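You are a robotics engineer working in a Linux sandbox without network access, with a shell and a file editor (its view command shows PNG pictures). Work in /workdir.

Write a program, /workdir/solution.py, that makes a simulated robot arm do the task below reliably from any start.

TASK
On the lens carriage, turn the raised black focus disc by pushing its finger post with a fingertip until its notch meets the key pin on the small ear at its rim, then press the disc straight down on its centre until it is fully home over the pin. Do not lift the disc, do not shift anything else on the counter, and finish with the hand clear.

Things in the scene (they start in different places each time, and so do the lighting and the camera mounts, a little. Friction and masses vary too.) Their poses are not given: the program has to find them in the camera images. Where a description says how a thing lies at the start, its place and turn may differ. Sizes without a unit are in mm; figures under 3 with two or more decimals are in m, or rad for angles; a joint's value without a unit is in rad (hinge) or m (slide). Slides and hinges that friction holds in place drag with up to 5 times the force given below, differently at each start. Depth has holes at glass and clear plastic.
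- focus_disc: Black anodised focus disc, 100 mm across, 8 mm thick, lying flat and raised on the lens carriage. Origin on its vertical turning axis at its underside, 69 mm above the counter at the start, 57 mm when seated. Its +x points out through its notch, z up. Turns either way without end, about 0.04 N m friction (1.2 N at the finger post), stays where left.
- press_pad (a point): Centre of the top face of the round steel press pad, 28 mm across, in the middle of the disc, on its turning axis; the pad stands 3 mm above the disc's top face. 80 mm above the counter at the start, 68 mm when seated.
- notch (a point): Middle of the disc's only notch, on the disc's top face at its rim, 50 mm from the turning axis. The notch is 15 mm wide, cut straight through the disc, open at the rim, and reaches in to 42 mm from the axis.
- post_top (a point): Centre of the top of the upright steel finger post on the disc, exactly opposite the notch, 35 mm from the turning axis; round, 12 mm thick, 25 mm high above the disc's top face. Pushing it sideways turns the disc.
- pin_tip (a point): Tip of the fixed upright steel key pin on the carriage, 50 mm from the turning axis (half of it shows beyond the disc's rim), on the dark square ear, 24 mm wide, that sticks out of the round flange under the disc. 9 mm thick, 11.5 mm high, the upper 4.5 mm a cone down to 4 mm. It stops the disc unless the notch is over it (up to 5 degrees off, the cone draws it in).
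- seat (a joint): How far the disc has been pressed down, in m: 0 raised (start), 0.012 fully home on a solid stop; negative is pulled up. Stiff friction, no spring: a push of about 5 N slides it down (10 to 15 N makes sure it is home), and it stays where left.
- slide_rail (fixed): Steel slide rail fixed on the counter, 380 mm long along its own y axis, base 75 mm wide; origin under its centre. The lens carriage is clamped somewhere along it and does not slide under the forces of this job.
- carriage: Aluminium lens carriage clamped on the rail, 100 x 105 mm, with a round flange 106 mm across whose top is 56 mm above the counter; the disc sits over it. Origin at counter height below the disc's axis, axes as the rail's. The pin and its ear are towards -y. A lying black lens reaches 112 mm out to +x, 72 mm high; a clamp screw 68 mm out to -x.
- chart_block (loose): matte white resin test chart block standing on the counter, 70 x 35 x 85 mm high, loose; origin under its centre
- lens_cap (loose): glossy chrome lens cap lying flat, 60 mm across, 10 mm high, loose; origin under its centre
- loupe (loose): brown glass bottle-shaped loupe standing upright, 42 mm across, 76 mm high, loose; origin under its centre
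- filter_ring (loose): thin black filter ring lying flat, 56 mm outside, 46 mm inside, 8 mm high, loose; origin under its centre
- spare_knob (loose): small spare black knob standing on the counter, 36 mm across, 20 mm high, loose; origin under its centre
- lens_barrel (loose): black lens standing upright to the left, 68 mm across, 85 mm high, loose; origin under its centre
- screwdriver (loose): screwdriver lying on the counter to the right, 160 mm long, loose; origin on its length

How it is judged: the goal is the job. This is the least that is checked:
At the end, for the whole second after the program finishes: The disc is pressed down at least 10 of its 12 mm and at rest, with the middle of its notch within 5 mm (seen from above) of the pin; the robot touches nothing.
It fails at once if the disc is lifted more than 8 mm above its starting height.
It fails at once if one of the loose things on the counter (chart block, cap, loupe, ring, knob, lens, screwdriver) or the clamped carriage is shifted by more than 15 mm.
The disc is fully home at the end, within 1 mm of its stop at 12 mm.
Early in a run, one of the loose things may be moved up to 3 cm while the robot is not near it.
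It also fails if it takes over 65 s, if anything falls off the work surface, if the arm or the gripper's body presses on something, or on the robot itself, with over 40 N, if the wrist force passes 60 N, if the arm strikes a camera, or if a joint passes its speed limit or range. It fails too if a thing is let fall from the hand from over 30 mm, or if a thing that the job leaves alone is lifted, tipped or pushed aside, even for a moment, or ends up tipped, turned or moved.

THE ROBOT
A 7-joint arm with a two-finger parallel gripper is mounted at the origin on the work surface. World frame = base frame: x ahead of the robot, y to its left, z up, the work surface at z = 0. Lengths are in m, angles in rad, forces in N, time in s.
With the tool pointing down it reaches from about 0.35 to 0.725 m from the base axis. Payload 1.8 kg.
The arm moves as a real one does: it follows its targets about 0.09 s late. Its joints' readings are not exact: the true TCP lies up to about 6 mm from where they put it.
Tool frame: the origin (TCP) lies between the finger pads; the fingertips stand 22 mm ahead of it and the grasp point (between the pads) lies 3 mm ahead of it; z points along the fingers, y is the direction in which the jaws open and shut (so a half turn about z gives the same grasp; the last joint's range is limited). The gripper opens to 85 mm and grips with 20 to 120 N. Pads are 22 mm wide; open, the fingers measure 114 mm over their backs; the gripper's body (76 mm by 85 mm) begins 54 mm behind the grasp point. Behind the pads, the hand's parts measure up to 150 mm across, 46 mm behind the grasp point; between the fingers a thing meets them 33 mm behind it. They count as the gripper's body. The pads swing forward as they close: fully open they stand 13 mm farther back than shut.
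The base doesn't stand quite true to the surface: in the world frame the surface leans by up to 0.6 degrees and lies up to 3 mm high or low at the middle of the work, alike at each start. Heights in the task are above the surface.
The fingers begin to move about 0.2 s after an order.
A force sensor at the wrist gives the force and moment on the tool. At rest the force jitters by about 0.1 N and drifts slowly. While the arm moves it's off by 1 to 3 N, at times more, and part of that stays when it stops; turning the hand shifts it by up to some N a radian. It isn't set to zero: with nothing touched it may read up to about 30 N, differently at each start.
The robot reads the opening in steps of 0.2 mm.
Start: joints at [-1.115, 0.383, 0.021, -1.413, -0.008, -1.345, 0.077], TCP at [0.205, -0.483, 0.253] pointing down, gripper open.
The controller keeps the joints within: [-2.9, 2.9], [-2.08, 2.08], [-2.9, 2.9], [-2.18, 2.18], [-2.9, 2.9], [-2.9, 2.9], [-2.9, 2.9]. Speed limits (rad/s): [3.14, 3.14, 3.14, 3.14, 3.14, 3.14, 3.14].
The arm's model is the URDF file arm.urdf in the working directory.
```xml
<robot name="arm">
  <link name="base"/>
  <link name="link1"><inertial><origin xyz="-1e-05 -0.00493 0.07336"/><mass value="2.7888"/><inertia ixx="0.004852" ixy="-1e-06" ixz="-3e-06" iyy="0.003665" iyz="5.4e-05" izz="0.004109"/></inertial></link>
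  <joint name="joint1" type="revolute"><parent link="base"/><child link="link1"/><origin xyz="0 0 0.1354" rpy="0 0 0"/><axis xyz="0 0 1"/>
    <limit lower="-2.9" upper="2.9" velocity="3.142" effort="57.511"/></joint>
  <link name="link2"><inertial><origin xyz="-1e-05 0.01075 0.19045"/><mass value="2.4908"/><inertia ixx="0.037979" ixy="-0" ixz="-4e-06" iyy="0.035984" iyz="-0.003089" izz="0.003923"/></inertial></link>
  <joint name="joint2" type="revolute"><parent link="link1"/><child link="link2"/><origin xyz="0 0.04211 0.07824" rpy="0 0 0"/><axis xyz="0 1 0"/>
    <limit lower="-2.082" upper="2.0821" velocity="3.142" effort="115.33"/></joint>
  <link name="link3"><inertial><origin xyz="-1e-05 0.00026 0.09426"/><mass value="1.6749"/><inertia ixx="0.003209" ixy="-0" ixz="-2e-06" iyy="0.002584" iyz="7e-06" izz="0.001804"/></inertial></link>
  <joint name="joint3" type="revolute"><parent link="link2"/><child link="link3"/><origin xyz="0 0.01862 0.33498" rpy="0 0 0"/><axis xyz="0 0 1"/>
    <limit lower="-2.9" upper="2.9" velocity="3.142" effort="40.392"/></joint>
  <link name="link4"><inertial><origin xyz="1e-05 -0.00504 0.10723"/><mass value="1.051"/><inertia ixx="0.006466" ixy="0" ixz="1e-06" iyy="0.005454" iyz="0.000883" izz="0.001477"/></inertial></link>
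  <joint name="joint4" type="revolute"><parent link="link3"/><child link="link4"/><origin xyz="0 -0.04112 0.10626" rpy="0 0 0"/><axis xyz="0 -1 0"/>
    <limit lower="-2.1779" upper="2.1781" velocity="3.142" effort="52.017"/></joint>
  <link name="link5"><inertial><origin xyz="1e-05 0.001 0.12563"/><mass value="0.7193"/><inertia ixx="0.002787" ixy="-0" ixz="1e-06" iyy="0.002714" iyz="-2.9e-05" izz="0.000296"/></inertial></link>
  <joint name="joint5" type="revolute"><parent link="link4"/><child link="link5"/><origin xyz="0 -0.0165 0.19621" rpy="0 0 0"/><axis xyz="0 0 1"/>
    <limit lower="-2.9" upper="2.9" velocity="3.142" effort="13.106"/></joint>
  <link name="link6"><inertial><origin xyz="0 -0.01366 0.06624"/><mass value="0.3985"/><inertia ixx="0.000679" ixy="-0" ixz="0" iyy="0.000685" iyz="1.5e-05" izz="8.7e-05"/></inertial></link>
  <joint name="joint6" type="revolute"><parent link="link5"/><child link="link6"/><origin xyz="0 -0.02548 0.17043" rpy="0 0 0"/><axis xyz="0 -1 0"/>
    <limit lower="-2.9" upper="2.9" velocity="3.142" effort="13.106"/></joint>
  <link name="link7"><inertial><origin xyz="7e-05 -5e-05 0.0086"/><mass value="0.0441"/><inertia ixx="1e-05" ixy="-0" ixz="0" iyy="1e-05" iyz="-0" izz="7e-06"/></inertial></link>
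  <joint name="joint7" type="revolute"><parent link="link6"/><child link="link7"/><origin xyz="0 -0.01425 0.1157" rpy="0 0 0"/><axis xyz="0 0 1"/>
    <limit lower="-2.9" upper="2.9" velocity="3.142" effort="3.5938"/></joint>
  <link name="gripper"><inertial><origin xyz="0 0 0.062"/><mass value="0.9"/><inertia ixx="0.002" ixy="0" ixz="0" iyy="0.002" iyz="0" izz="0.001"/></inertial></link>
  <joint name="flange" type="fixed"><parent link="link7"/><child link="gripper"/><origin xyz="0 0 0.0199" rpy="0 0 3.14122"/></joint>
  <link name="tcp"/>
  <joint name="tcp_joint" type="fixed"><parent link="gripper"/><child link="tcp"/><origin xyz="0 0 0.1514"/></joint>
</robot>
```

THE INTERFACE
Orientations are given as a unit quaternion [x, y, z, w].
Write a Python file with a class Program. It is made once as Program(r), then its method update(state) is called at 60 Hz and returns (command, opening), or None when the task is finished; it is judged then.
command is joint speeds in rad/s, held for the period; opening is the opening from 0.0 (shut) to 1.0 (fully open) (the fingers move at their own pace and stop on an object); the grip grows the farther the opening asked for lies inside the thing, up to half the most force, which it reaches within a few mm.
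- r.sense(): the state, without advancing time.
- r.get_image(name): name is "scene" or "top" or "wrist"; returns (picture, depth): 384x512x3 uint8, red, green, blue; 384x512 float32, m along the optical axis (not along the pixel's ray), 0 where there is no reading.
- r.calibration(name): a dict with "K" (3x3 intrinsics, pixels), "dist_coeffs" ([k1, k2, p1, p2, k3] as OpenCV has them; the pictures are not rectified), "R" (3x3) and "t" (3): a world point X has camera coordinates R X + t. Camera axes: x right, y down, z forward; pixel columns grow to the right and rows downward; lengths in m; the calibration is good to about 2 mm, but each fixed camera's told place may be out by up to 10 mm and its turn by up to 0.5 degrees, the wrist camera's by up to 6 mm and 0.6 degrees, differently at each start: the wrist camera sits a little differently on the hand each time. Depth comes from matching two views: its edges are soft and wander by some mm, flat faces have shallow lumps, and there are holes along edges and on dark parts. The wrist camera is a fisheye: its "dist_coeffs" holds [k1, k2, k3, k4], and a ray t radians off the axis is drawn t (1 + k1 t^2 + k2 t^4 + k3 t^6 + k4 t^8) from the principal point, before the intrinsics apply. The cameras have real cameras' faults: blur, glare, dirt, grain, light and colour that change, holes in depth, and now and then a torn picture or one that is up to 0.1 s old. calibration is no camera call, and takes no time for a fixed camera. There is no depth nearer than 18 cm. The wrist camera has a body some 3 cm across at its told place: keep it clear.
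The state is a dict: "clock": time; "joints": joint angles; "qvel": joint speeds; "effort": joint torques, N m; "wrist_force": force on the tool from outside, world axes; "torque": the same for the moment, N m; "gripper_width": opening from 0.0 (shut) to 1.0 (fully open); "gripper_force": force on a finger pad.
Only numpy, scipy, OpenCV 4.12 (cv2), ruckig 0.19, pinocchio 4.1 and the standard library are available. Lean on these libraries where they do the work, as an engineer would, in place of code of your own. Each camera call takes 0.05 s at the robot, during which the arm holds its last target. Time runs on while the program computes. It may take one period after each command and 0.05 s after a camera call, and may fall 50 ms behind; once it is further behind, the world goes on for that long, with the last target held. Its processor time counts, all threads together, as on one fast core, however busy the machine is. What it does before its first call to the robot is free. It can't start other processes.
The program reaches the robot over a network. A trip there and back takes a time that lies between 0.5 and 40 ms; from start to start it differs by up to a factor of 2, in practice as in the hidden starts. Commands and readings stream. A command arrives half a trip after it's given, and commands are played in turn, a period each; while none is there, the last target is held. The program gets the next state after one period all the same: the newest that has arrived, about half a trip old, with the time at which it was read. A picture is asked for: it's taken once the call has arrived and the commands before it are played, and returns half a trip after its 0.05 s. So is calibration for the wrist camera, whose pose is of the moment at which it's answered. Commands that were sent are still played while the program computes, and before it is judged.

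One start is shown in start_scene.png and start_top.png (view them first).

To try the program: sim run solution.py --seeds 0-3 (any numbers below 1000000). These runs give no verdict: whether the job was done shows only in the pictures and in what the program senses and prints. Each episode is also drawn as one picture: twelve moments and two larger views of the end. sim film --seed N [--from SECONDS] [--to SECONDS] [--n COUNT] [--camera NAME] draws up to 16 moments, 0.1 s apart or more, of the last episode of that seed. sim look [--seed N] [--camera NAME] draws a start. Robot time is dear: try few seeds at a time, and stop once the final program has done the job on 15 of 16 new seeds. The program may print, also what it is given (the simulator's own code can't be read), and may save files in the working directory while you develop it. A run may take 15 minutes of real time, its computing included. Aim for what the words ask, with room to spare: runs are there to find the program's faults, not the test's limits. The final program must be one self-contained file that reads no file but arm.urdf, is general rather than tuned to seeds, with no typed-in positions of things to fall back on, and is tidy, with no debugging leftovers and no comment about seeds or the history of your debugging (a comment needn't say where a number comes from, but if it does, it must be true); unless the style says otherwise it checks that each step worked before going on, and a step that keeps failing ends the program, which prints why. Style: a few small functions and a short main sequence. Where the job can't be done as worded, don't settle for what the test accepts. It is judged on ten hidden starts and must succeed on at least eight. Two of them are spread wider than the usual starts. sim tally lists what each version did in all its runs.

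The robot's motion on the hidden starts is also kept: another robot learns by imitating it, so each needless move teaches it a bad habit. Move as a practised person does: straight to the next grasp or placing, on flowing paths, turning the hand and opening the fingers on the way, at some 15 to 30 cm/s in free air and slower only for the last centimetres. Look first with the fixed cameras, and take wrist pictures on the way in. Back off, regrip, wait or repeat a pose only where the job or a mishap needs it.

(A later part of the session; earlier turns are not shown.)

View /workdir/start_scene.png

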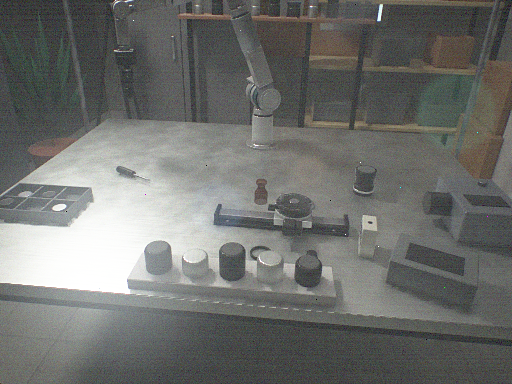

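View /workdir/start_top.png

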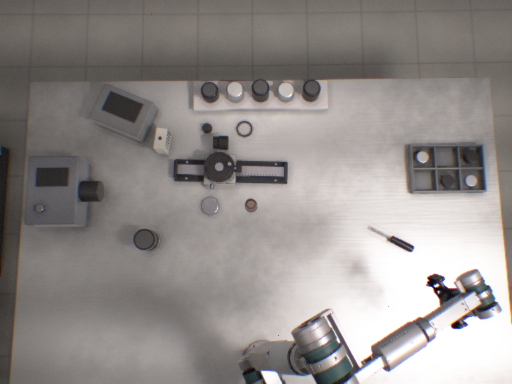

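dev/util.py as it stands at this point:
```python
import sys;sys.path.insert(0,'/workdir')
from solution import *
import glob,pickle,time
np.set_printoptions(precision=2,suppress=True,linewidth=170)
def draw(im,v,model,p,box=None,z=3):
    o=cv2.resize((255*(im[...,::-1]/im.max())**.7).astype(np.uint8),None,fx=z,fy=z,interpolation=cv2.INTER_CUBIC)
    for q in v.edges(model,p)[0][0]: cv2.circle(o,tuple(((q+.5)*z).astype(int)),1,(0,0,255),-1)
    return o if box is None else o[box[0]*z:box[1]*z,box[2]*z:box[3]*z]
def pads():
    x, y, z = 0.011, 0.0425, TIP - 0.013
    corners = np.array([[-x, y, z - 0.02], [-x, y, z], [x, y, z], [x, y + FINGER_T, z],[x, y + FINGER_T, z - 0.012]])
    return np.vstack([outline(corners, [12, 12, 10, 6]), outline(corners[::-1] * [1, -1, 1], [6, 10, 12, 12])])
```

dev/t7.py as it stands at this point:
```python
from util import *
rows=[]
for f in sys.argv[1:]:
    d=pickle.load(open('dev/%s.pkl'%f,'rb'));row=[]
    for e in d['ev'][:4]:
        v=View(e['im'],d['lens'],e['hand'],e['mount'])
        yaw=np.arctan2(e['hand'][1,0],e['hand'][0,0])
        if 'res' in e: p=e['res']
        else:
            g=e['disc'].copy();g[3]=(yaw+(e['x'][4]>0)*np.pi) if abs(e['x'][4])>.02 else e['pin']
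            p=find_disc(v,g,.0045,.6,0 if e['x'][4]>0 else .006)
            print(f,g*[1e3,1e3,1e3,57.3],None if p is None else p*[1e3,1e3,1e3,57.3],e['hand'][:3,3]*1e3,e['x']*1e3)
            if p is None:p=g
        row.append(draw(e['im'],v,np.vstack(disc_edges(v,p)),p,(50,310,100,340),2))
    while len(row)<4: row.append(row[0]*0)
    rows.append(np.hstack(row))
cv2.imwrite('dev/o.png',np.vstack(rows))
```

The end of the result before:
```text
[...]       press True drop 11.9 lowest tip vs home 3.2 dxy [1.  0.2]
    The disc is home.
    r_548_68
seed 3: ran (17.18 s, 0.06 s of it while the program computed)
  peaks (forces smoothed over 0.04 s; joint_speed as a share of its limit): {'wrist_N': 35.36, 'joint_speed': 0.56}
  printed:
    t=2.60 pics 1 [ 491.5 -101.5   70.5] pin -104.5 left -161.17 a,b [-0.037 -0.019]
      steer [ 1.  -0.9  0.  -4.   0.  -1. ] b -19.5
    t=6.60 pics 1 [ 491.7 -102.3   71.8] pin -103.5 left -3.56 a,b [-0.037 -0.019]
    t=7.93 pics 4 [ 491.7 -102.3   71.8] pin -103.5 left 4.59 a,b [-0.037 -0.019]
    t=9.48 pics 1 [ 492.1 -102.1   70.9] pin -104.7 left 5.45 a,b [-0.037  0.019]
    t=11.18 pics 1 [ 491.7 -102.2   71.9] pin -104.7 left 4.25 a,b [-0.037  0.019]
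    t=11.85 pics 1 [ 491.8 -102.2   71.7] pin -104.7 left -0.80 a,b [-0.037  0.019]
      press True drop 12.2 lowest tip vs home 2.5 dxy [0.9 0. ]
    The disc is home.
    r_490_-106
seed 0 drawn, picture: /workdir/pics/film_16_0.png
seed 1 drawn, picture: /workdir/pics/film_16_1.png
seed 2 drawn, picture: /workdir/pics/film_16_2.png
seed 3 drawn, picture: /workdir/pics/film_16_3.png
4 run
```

```bash
cd /workdir; cat > dev/t9.py <<'E'
from util import *
d=pickle.load(open('dev/%s.pkl'%sys.argv[1],'rb'));h=Hand()
t0,t1,k=float(sys.argv[2]),float(sys.argv[3]),int(sys.argv[4])
for st,q,x in [l for l in d['log'] if t0<l[0]['clock']<t1][::k]:
    T=h.frame(st['joints']);Q=h.frame(q);yaw=np.arctan2(T[1,0],T[0,0])
    tip=T[:3,3]+TIP*T[:3,2]
    print('%.3f'%st['clock'],'cmd yaw %.1f act %.1f'%(np.degrees(x[3]),np.degrees(yaw)),'ab',(tip[:2]-x[:2])@rot(yaw)*1e3,x[4:]*1e3,'z %.1f %.1f'%(tip[2]*1e3,x[2]*1e3),'F',np.r_[st['wrist_force'][:2]@rot(yaw),st['wrist_force'][2]],(st['joints']-q)*1e3)
E
python3 dev/t9.py r_478_110 6.0 8.4 2
cat > dev/t7.py <<'E'
from util import *
rows=[]
for f in sys.argv[1:]:
    d=pickle.load(open('dev/%s.pkl'%f,'rb'));row=[]
    for e in d['ev'][1:7]:
        v=View(e['im'],d['lens'],e['hand'],e['mount'])
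        yaw=np.arctan2(e['hand'][1,0],e['hand'][0,0])
        g=e['disc'].copy();g[3]=(yaw+(e['x'][4]>0)*np.pi)
        p=e['res'] if 'res' in e else find_disc(v,g,.0045,.3)
        if p is None:
            p=find_axis(v,g,.0045);p=g if p is None else p
            p=v.best(POST,p+grid([0],[0],[0],span(.3,.01)))
        post=p[:2]-POST_AT*unit(p[3])
        print(f,'%.2f'%e['t'],p*[1e3,1e3,1e3,57.3],'post in hand',(post-e['hand'][:2,3])@rot(yaw)*1e3,v.scores(v.unhidden(ROUNDS,p),p),v.scores(POST,p))
        row.append(draw(e['im'],v,np.vstack([v.unhidden(ROUNDS,p),POST,NOTCH]),p,(50,310,110,275),2))
    while len(row)<6: row.append(row[0]*0)
    rows.append(np.hstack(row))
cv2.imwrite('dev/o.png',np.vstack(rows))
E
python3 dev/t7.py  r_478_110 r_548_68 r_490_-106
```

View /workdir/dev/o.png

```text
6.008 cmd yaw -2.5 act 7.0 ab [-37.56 -23.37] [-37.  -18.5] z 84.1 86.1 F [ 0.82 -4.35 -0.86] [ -19.27    9.95   -1.1     7.5    -8.79   -4.71 -181.37]
6.042 cmd yaw -5.2 act 4.4 ab [-37.53 -23.44] [-37.  -18.5] z 84.1 86.1 F [ 1.33 -5.07 -0.68] [ -19.5     9.28   -1.1     6.47   -8.78   -4.99 -181.53]
6.075 cmd yaw -7.9 act 1.7 ab [-37.5  -23.51] [-37.  -18.5] z 84.1 86.1 F [ 1.94 -5.35 -0.25] [ -19.69    8.6    -1.1     5.42   -8.77   -5.29 -181.8 ]
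6.108 cmd yaw -10.5 act -1.0 ab [-37.47 -23.6 ] [-37.  -18.5] z 84.1 86.1 F [ 1.57 -3.35 -1.2 ] [ -19.83    7.91   -1.1     4.36   -8.74   -5.6  -181.78]
6.142 cmd yaw -13.2 act -3.7 ab [-37.45 -23.68] [-37.  -18.5] z 84.1 86.1 F [ 2.34 -3.65 -0.89] [ -19.93    7.21   -1.09    3.29   -8.69   -5.93 -182.03]
6.175 cmd yaw -15.9 act -6.3 ab [-37.38 -23.76] [-37.  -18.5] z 84.1 86.1 F [ 1.47 -4.54 -0.66] [ -19.98    6.5    -1.11    2.15   -8.58   -6.01 -182.01]
6.208 cmd yaw -18.5 act -9.0 ab [-37.33 -23.82] [-37.  -18.5] z 84.1 86.1 F [ 1.38 -4.15 -0.06] [ -19.99    5.75   -1.12    0.94   -8.35   -6.04 -182.17]
6.242 cmd yaw -21.2 act -11.7 ab [-37.29 -23.83] [-37.  -18.5] z 84.1 86.1 F [ 1.14 -3.88  0.45] [ -19.94    4.98   -1.12   -0.28   -8.04   -6.03 -182.86]
6.275 cmd yaw -23.9 act -14.1 ab [-37.29 -23.68] [-37.  -18.5] z 84.1 86.1 F [ 1.5  -4.58  0.15] [ -19.83    4.23   -1.1    -1.5    -7.63   -5.83 -186.56]
6.308 cmd yaw -26.6 act -16.5 ab [-37.32 -23.44] [-37.  -18.5] z 84.0 86.1 F [ 1.88 -4.69 -0.88] [ -19.67    3.55   -1.08   -2.72   -7.19   -5.49 -192.03]
6.342 cmd yaw -29.2 act -19.1 ab [-37.31 -23.31] [-37.  -18.5] z 84.0 86.1 F [ 0.81 -4.95 -1.15] [ -19.46    2.78   -1.03   -4.02   -6.66   -5.11 -193.99]
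6.450 cmd yaw -31.9 act -26.7 ab [-37.45 -23.16] [-37.   -18.52] z 84.0 86.1 F [ 3.46 -3.26 -1.38] [-10.86   1.74  -0.81  -5.46  -5.45  -4.01 -98.91]
6.483 cmd yaw -34.5 act -27.8 ab [-37.59 -23.34] [-37.  -18.7] z 84.0 86.1 F [ 3.68 -3.53 -1.82] [ -12.13    0.56   -0.83   -7.4    -6.29   -3.22 -125.46]
6.517 cmd yaw -36.9 act -29.3 ab [-37.7  -24.11] [-37.   -19.08] z 84.0 86.1 F [ 3.37 -4.   -1.1 ] [ -13.74   -0.77   -0.87   -9.51   -6.07   -2.57 -143.91]
6.550 cmd yaw -39.1 act -31.3 ab [-37.6  -25.43] [-37.   -19.56] z 83.9 86.1 F [ 2.63 -3.08 -0.59] [ -14.43   -1.95   -1.86  -11.53   -5.26   -1.99 -149.74]
6.583 cmd yaw -41.1 act -33.4 ab [-37.45 -26.66] [-37.   -19.98] z 84.0 86.1 F [ 2.86 -4.92 -0.83] [ -13.5    -3.08   -2.74  -13.39   -6.62   -1.75 -146.87]
6.617 cmd yaw -42.9 act -35.7 ab [-37.41 -27.12] [-37.  -20.2] z 84.0 86.1 F [ 2.83 -4.09 -2.25] [ -12.71   -3.59   -2.98  -14.07   -5.55   -1.72 -136.89]
6.650 cmd yaw -44.4 act -38.0 ab [-37.38 -27.17] [-37.   -20.25] z 84.0 86.1 F [ 3.58 -5.06 -1.16] [ -12.11   -3.64   -1.95  -14.15   -5.26   -2.02 -121.8 ]
6.683 cmd yaw -45.6 act -40.1 ab [-37.56 -26.68] [-37.   -20.25] z 84.0 86.1 F [ 3.3  -5.1  -1.39] [ -10.95   -3.58   -0.84  -13.79   -4.54   -1.88 -106.27]
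6.717 cmd yaw -46.7 act -42.0 ab [-37.63 -26.33] [-37.   -20.25] z 84.0 86.1 F [ 3.71 -4.68 -1.23] [ -9.41  -3.35  -0.77 -13.14  -3.2   -1.63 -89.95]
6.750 cmd yaw -47.5 act -43.6 ab [-37.56 -26.46] [-37.   -20.25] z 84.0 86.1 F [ 3.74 -3.32 -1.46] [ -7.99  -3.03  -0.79 -12.66  -3.32  -2.1  -73.68]
6.783 cmd yaw -48.1 act -45.1 ab [-37.5  -26.56] [-37.   -20.25] z 84.0 86.1 F [ 2.62 -3.8  -1.88] [ -6.97  -2.67  -0.81 -12.1   -2.92  -2.45 -59.3 ]
6.817 cmd yaw -48.7 act -46.2 ab [-37.47 -26.57] [-37.   -20.25] z 84.0 86.1 F [ 3.24 -3.37 -2.5 ] [ -6.08  -2.36  -0.79 -11.59  -2.67  -2.73 -47.99]
6.850 cmd yaw -49.2 act -47.2 ab [-37.48 -26.52] [-37.   -20.25] z 84.0 86.1 F [ 3.08 -3.15 -1.94] [ -5.39  -2.12  -0.77 -11.17  -2.35  -2.86 -40.05]
6.883 cmd yaw -49.8 act -48.0 ab [-37.48 -26.48] [-37.   -20.25] z 84.0 86.1 F [ 3.52 -3.13 -1.64] [ -4.98  -1.99  -0.77 -10.93  -2.11  -2.95 -35.84]
6.917 cmd yaw -50.4 act -48.6 ab [-37.47 -26.46] [-37.   -20.25] z 84.0 86.1 F [ 2.8  -3.64 -1.72] [ -4.8   -1.97  -0.78 -10.89  -1.95  -3.   -34.74]
6.950 cmd yaw -51.0 act -49.2 ab [-37.47 -26.44] [-37.   -20.25] z 84.0 86.1 F [ 2.93 -3.64 -1.27] [ -4.71  -1.99  -0.78 -10.92  -1.83  -3.02 -35.03]
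6.983 cmd yaw -51.5 act -49.8 ab [-37.47 -26.42] [-37.   -20.25] z 84.0 86.1 F [ 3.51 -3.51 -1.46] [ -4.6   -1.99  -0.78 -10.91  -1.72  -3.07 -34.96]
7.017 cmd yaw -51.9 act -50.3 ab [-37.47 -26.39] [-37.   -20.25] z 84.0 86.1 F [ 3.62 -3.45 -1.31] [ -4.37  -1.9   -0.78 -10.76  -1.61  -3.16 -33.14]
7.050 cmd yaw -52.2 act -50.8 ab [-37.48 -26.33] [-37.   -20.25] z 84.0 86.1 F [ 3.81 -3.11 -1.68] [ -3.96  -1.67  -0.76 -10.39  -1.49  -3.3  -28.68]
7.083 cmd yaw -52.3 act -51.2 ab [-37.5  -26.26] [-37.   -20.25] z 84.0 86.1 F [ 3.43 -3.47 -1.04] [ -3.41  -1.35  -0.76  -9.85  -1.35  -3.47 -22.18]
7.117 cmd yaw -52.4 act -51.6 ab [-37.55 -26.03] [-37.   -20.25] z 84.0 86.1 F [ 2.6  -3.61 -1.27] [ -2.82  -0.95  -0.77  -9.08  -0.92  -3.54 -15.8 ]
7.150 cmd yaw -52.4 act -51.9 ab [-37.67 -25.58] [-37.   -20.25] z 84.1 86.1 F [ 2.85 -3.13 -2.1 ] [ -2.23  -0.51  -0.73  -8.08  -0.3   -3.48 -10.77]
7.183 cmd yaw -52.4 act -52.1 ab [-37.79 -25.17] [-37.   -20.25] z 84.1 86.1 F [ 3.13 -3.59 -3.33] [-1.56 -0.11 -0.71 -7.18  0.06 -3.45 -6.26]
7.217 cmd yaw -52.4 act -52.3 ab [-37.89 -24.77] [-37.   -20.25] z 84.2 86.1 F [ 3.39 -3.12 -3.52] [-0.86  0.21 -0.71 -6.43 -0.01 -3.44 -3.55]
7.250 cmd yaw -52.4 act -52.3 ab [-37.94 -24.34] [-37.   -20.25] z 84.3 86.1 F [ 3.63 -3.47 -3.48] [-0.27  0.38 -0.72 -5.66 -0.2  -3.43 -2.09]
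7.358 cmd yaw -52.4 act -52.3 ab [-38.01 -22.82] [-37.   -20.25] z 84.9 86.1 F [ 3.29 -3.73 -2.96] [ 0.76  0.47 -0.71 -3.52  0.29 -2.59 -0.63]
7.392 cmd yaw -52.4 act -52.3 ab [-38.   -22.41] [-37.   -20.25] z 85.0 86.1 F [ 3.68 -3.62 -3.2 ] [ 1.06  0.45 -0.71 -3.03  0.21 -2.23 -0.68]
7.425 cmd yaw -52.4 act -52.3 ab [-38.01 -22.02] [-37.   -20.25] z 85.2 86.1 F [ 3.51 -3.45 -3.24] [ 1.33  0.41 -0.71 -2.68  0.08 -1.85 -1.76]
7.458 cmd yaw -52.6 act -52.3 ab [-38.02 -21.67] [-37.   -20.25] z 85.3 86.1 F [ 3.72 -3.22 -2.89] [ 1.46  0.27 -0.72 -2.53 -0.07 -1.43 -4.81]
7.492 cmd yaw -52.9 act -52.3 ab [-38.02 -21.37] [-37.   -20.25] z 85.4 86.1 F [ 3.64 -3.27 -3.13] [  1.35  -0.01  -0.72  -2.63  -0.18  -1.01 -10.6 ]
7.525 cmd yaw -53.4 act -52.3 ab [-38.02 -21.15] [-37.   -20.25] z 85.5 86.1 F [ 3.45 -3.42 -3.39] [  0.94  -0.43  -0.71  -2.99  -0.13  -0.58 -18.94]
7.558 cmd yaw -54.1 act -52.5 ab [-37.99 -21.01] [-37.   -20.25] z 85.6 86.1 F [ 3.61 -3.48 -3.34] [  0.23  -0.97  -0.56  -3.51  -0.07  -0.21 -28.22]
7.592 cmd yaw -54.8 act -52.7 ab [-37.95 -20.92] [-37.   -20.25] z 85.6 86.1 F [ 3.45 -3.51 -3.23] [ -0.55  -1.48  -0.45  -4.01   0.22   0.12 -36.73]
7.625 cmd yaw -55.5 act -53.2 ab [-37.95 -20.85] [-37.   -20.25] z 85.6 86.1 F [ 3.19 -3.56 -3.31] [ -1.12  -1.77  -0.35  -4.45   0.58   0.47 -43.11]
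7.658 cmd yaw -56.2 act -53.7 ab [-37.96 -20.74] [-37.   -20.25] z 85.6 86.1 F [ 3.56 -4.01 -2.8 ] [ -1.41  -1.95  -0.25  -4.69   0.79   0.84 -46.62]
7.692 cmd yaw -56.9 act -54.3 ab [-37.97 -20.61] [-37.   -20.25] z 85.6 86.1 F [ 3.81 -3.66 -3.17] [ -1.38  -1.97  -0.19  -4.7    0.88   1.19 -46.88]
7.725 cmd yaw -57.3 act -54.9 ab [-37.99 -20.46] [-37.   -20.25] z 85.6 86.1 F [ 3.86 -3.14 -3.  ] [ -0.97  -1.8   -0.15  -4.46   0.72   1.47 -43.61]
7.758 cmd yaw -57.7 act -55.6 ab [-38.03 -20.27] [-37.   -20.25] z 85.6 86.1 F [ 4.5  -3.48 -2.54] [ -0.21  -1.46  -0.14  -3.92   0.34   1.69 -36.89]
7.792 cmd yaw -57.8 act -56.2 ab [-38.07 -20.07] [-37.   -20.25] z 85.6 86.1 F [ 4.07 -3.6  -2.86] [  0.64  -1.    -0.05  -3.21  -0.12   1.82 -28.1 ]
7.825 cmd yaw -57.9 act -56.7 ab [-38.07 -19.93] [-37.   -20.25] z 85.7 86.1 F [ 3.15 -2.79 -2.55] [  1.11  -0.52  -0.03  -2.37   0.18   1.89 -18.93]
7.858 cmd yaw -57.9 act -57.1 ab [-38.07 -19.84] [-37.   -20.25] z 85.7 86.1 F [ 3.69 -3.   -3.43] [  1.47  -0.16  -0.02  -1.72   0.35   1.86 -11.77]
7.892 cmd yaw -57.9 act -57.4 ab [-38.07 -19.76] [-37.   -20.25] z 85.7 86.1 F [ 3.85 -2.75 -3.39] [ 1.69  0.09  0.   -1.23  0.55  1.89 -6.64]
7.925 cmd yaw -57.9 act -57.6 ab [-38.03 -19.8 ] [-37.   -20.25] z 85.7 86.1 F [ 3.92 -3.   -3.01] [ 1.74  0.22 -0.   -0.87  0.65  1.57 -3.57]
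7.958 cmd yaw -57.9 act -57.7 ab [-38.   -19.87] [-37.   -20.25] z 85.8 86.1 F [ 3.91 -2.76 -3.12] [ 1.71  0.25 -0.02 -0.7   0.75  1.29 -1.89]
8.067 cmd yaw -57.9 act -57.8 ab [-37.95 -19.93] [-37.   -20.25] z 85.8 86.1 F [ 3.78 -2.62 -2.99] [ 1.73  0.25 -0.01 -0.46  0.6   0.87 -0.3 ]
8.100 cmd yaw -57.9 act -57.8 ab [-37.95 -19.94] [-37.   -20.25] z 85.8 86.1 F [ 3.95 -2.73 -2.83] [ 1.72  0.3  -0.01 -0.46  0.61  0.87 -0.21]
8.133 cmd yaw -57.9 act -57.8 ab [-37.93 -19.94] [-37.   -20.25] z 85.9 86.3 F [ 3.89 -2.59 -2.91] [ 1.72  0.53 -0.02 -0.63  0.55  1.25 -0.16]
8.167 cmd yaw -57.9 act -57.8 ab [-37.93 -19.94] [-37.   -20.25] z 85.9 86.8 F [ 3.92 -2.59 -2.88] [ 1.73  1.2  -0.01 -1.14  0.48  2.4  -0.12]
8.200 cmd yaw -57.9 act -57.8 ab [-37.92 -19.95] [-37.   -20.25] z 85.9 87.7 F [ 3.86 -2.37 -2.97] [ 1.73  2.51 -0.02 -2.15  0.41  4.65 -0.08]
8.233 cmd yaw -57.9 act -57.8 ab [-37.87 -19.96] [-37.   -20.25] z 86.0 89.2 F [ 3.85 -2.35 -3.02] [ 1.74  4.63 -0.01 -3.72  0.13  8.17 -0.  ]
8.267 cmd yaw -57.9 act -57.8 ab [-37.79 -19.98] [-37.   -20.25] z 86.1 91.4 F [ 3.99 -2.46 -2.94] [ 1.74  7.68 -0.03 -5.8  -0.27 12.92  0.11]
8.300 cmd yaw -57.9 act -57.7 ab [-37.66 -20.  ] [-37.   -20.25] z 86.4 94.2 F [ 3.9  -2.22 -2.33] [ 1.75 11.61 -0.04 -8.26 -0.98 18.57  0.24]
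8.333 cmd yaw -57.9 act -57.7 ab [-37.51 -20.04] [-37.   -20.25] z 87.0 97.7 F [ 4.48 -1.89 -2.82] [  1.71  16.27  -0.02 -10.98  -1.71  24.86   0.4 ]
8.367 cmd yaw -57.9 act -57.7 ab [-37.51 -20.11] [-37.   -20.25] z 88.2 101.8 F [ 4.18 -1.89 -2.6 ] [  1.59  20.43  -0.   -14.    -1.63  31.18   0.59]
r_478_110 6.43 [488.5   92.42  73.04 -15.85] post in hand [ 3.57 20.25] [0.7] [0.46]
r_478_110 7.36 [488.22  91.86  73.05 -46.2 ] post in hand [ 3.4  19.19] [0.69] [0.58]
r_478_110 8.07 [488.09  91.77  73.07 -58.87] post in hand [ 3.3 19.9] [0.68] [0.43]
r_478_110 9.63 [487.99  91.9   71.7  -58.63] post in hand [  3.32 -26.87] [0.68] [0.7]
r_478_110 11.38 [487.96  91.64  73.08 -54.29] post in hand [  2.54 -20.05] [0.72] [0.39]
r_478_110 15.48 [488.32  92.07  60.5  -54.29] post in hand [-34.89  -0.1 ] [0.67] [0.02]
r_548_68 5.70 [536.24  64.54  71.8  235.65] post in hand [ 5.66 20.96] [0.68] [0.61]
r_548_68 6.65 [534.73  62.56  59.23 269.35] post in hand [ 2.32 21.84] [0.55] [0.2]
r_548_68 6.85 [535.95  64.28  71.51 267.82] post in hand [ 2.86 19.58] [0.66] [0.56]
r_548_68 7.47 [534.82  64.04  63.99 275.17] post in hand [ 1.64 23.22] [0.65] [0.24]
r_548_68 7.66 [534.64  62.32  58.85 266.02] post in hand [-0.39 17.93] [0.59] [0.19]
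r_548_68 7.86 [535.23  64.18  66.23 275.53] post in hand [ 1.54 23.03] [0.68] [0.36]
r_490_-106 5.63 [ 492.56 -102.41   72.23  -62.69] post in hand [ 3.42 19.48] [0.71] [0.54]
r_490_-106 6.58 [ 491.72 -102.3    71.81  -99.93] post in hand [ 2.17 19.05] [0.69] [0.41]
r_490_-106 7.22 [ 491.68 -102.35   71.77 -114.29] post in hand [ 2.22 22.28] [0.69] [0.39]
r_490_-106 7.42 [ 491.61 -102.38   71.85 -114.33] post in hand [ 2.24 22.27] [0.69] [0.39]
r_490_-106 7.62 [ 491.62 -102.4    71.9  -114.33] post in hand [ 2.26 22.31] [0.68] [0.39]
r_490_-106 7.82 [ 491.72 -102.3    71.81 -108.08] post in hand [ 1.93 18.59] [0.69] [0.25]
```

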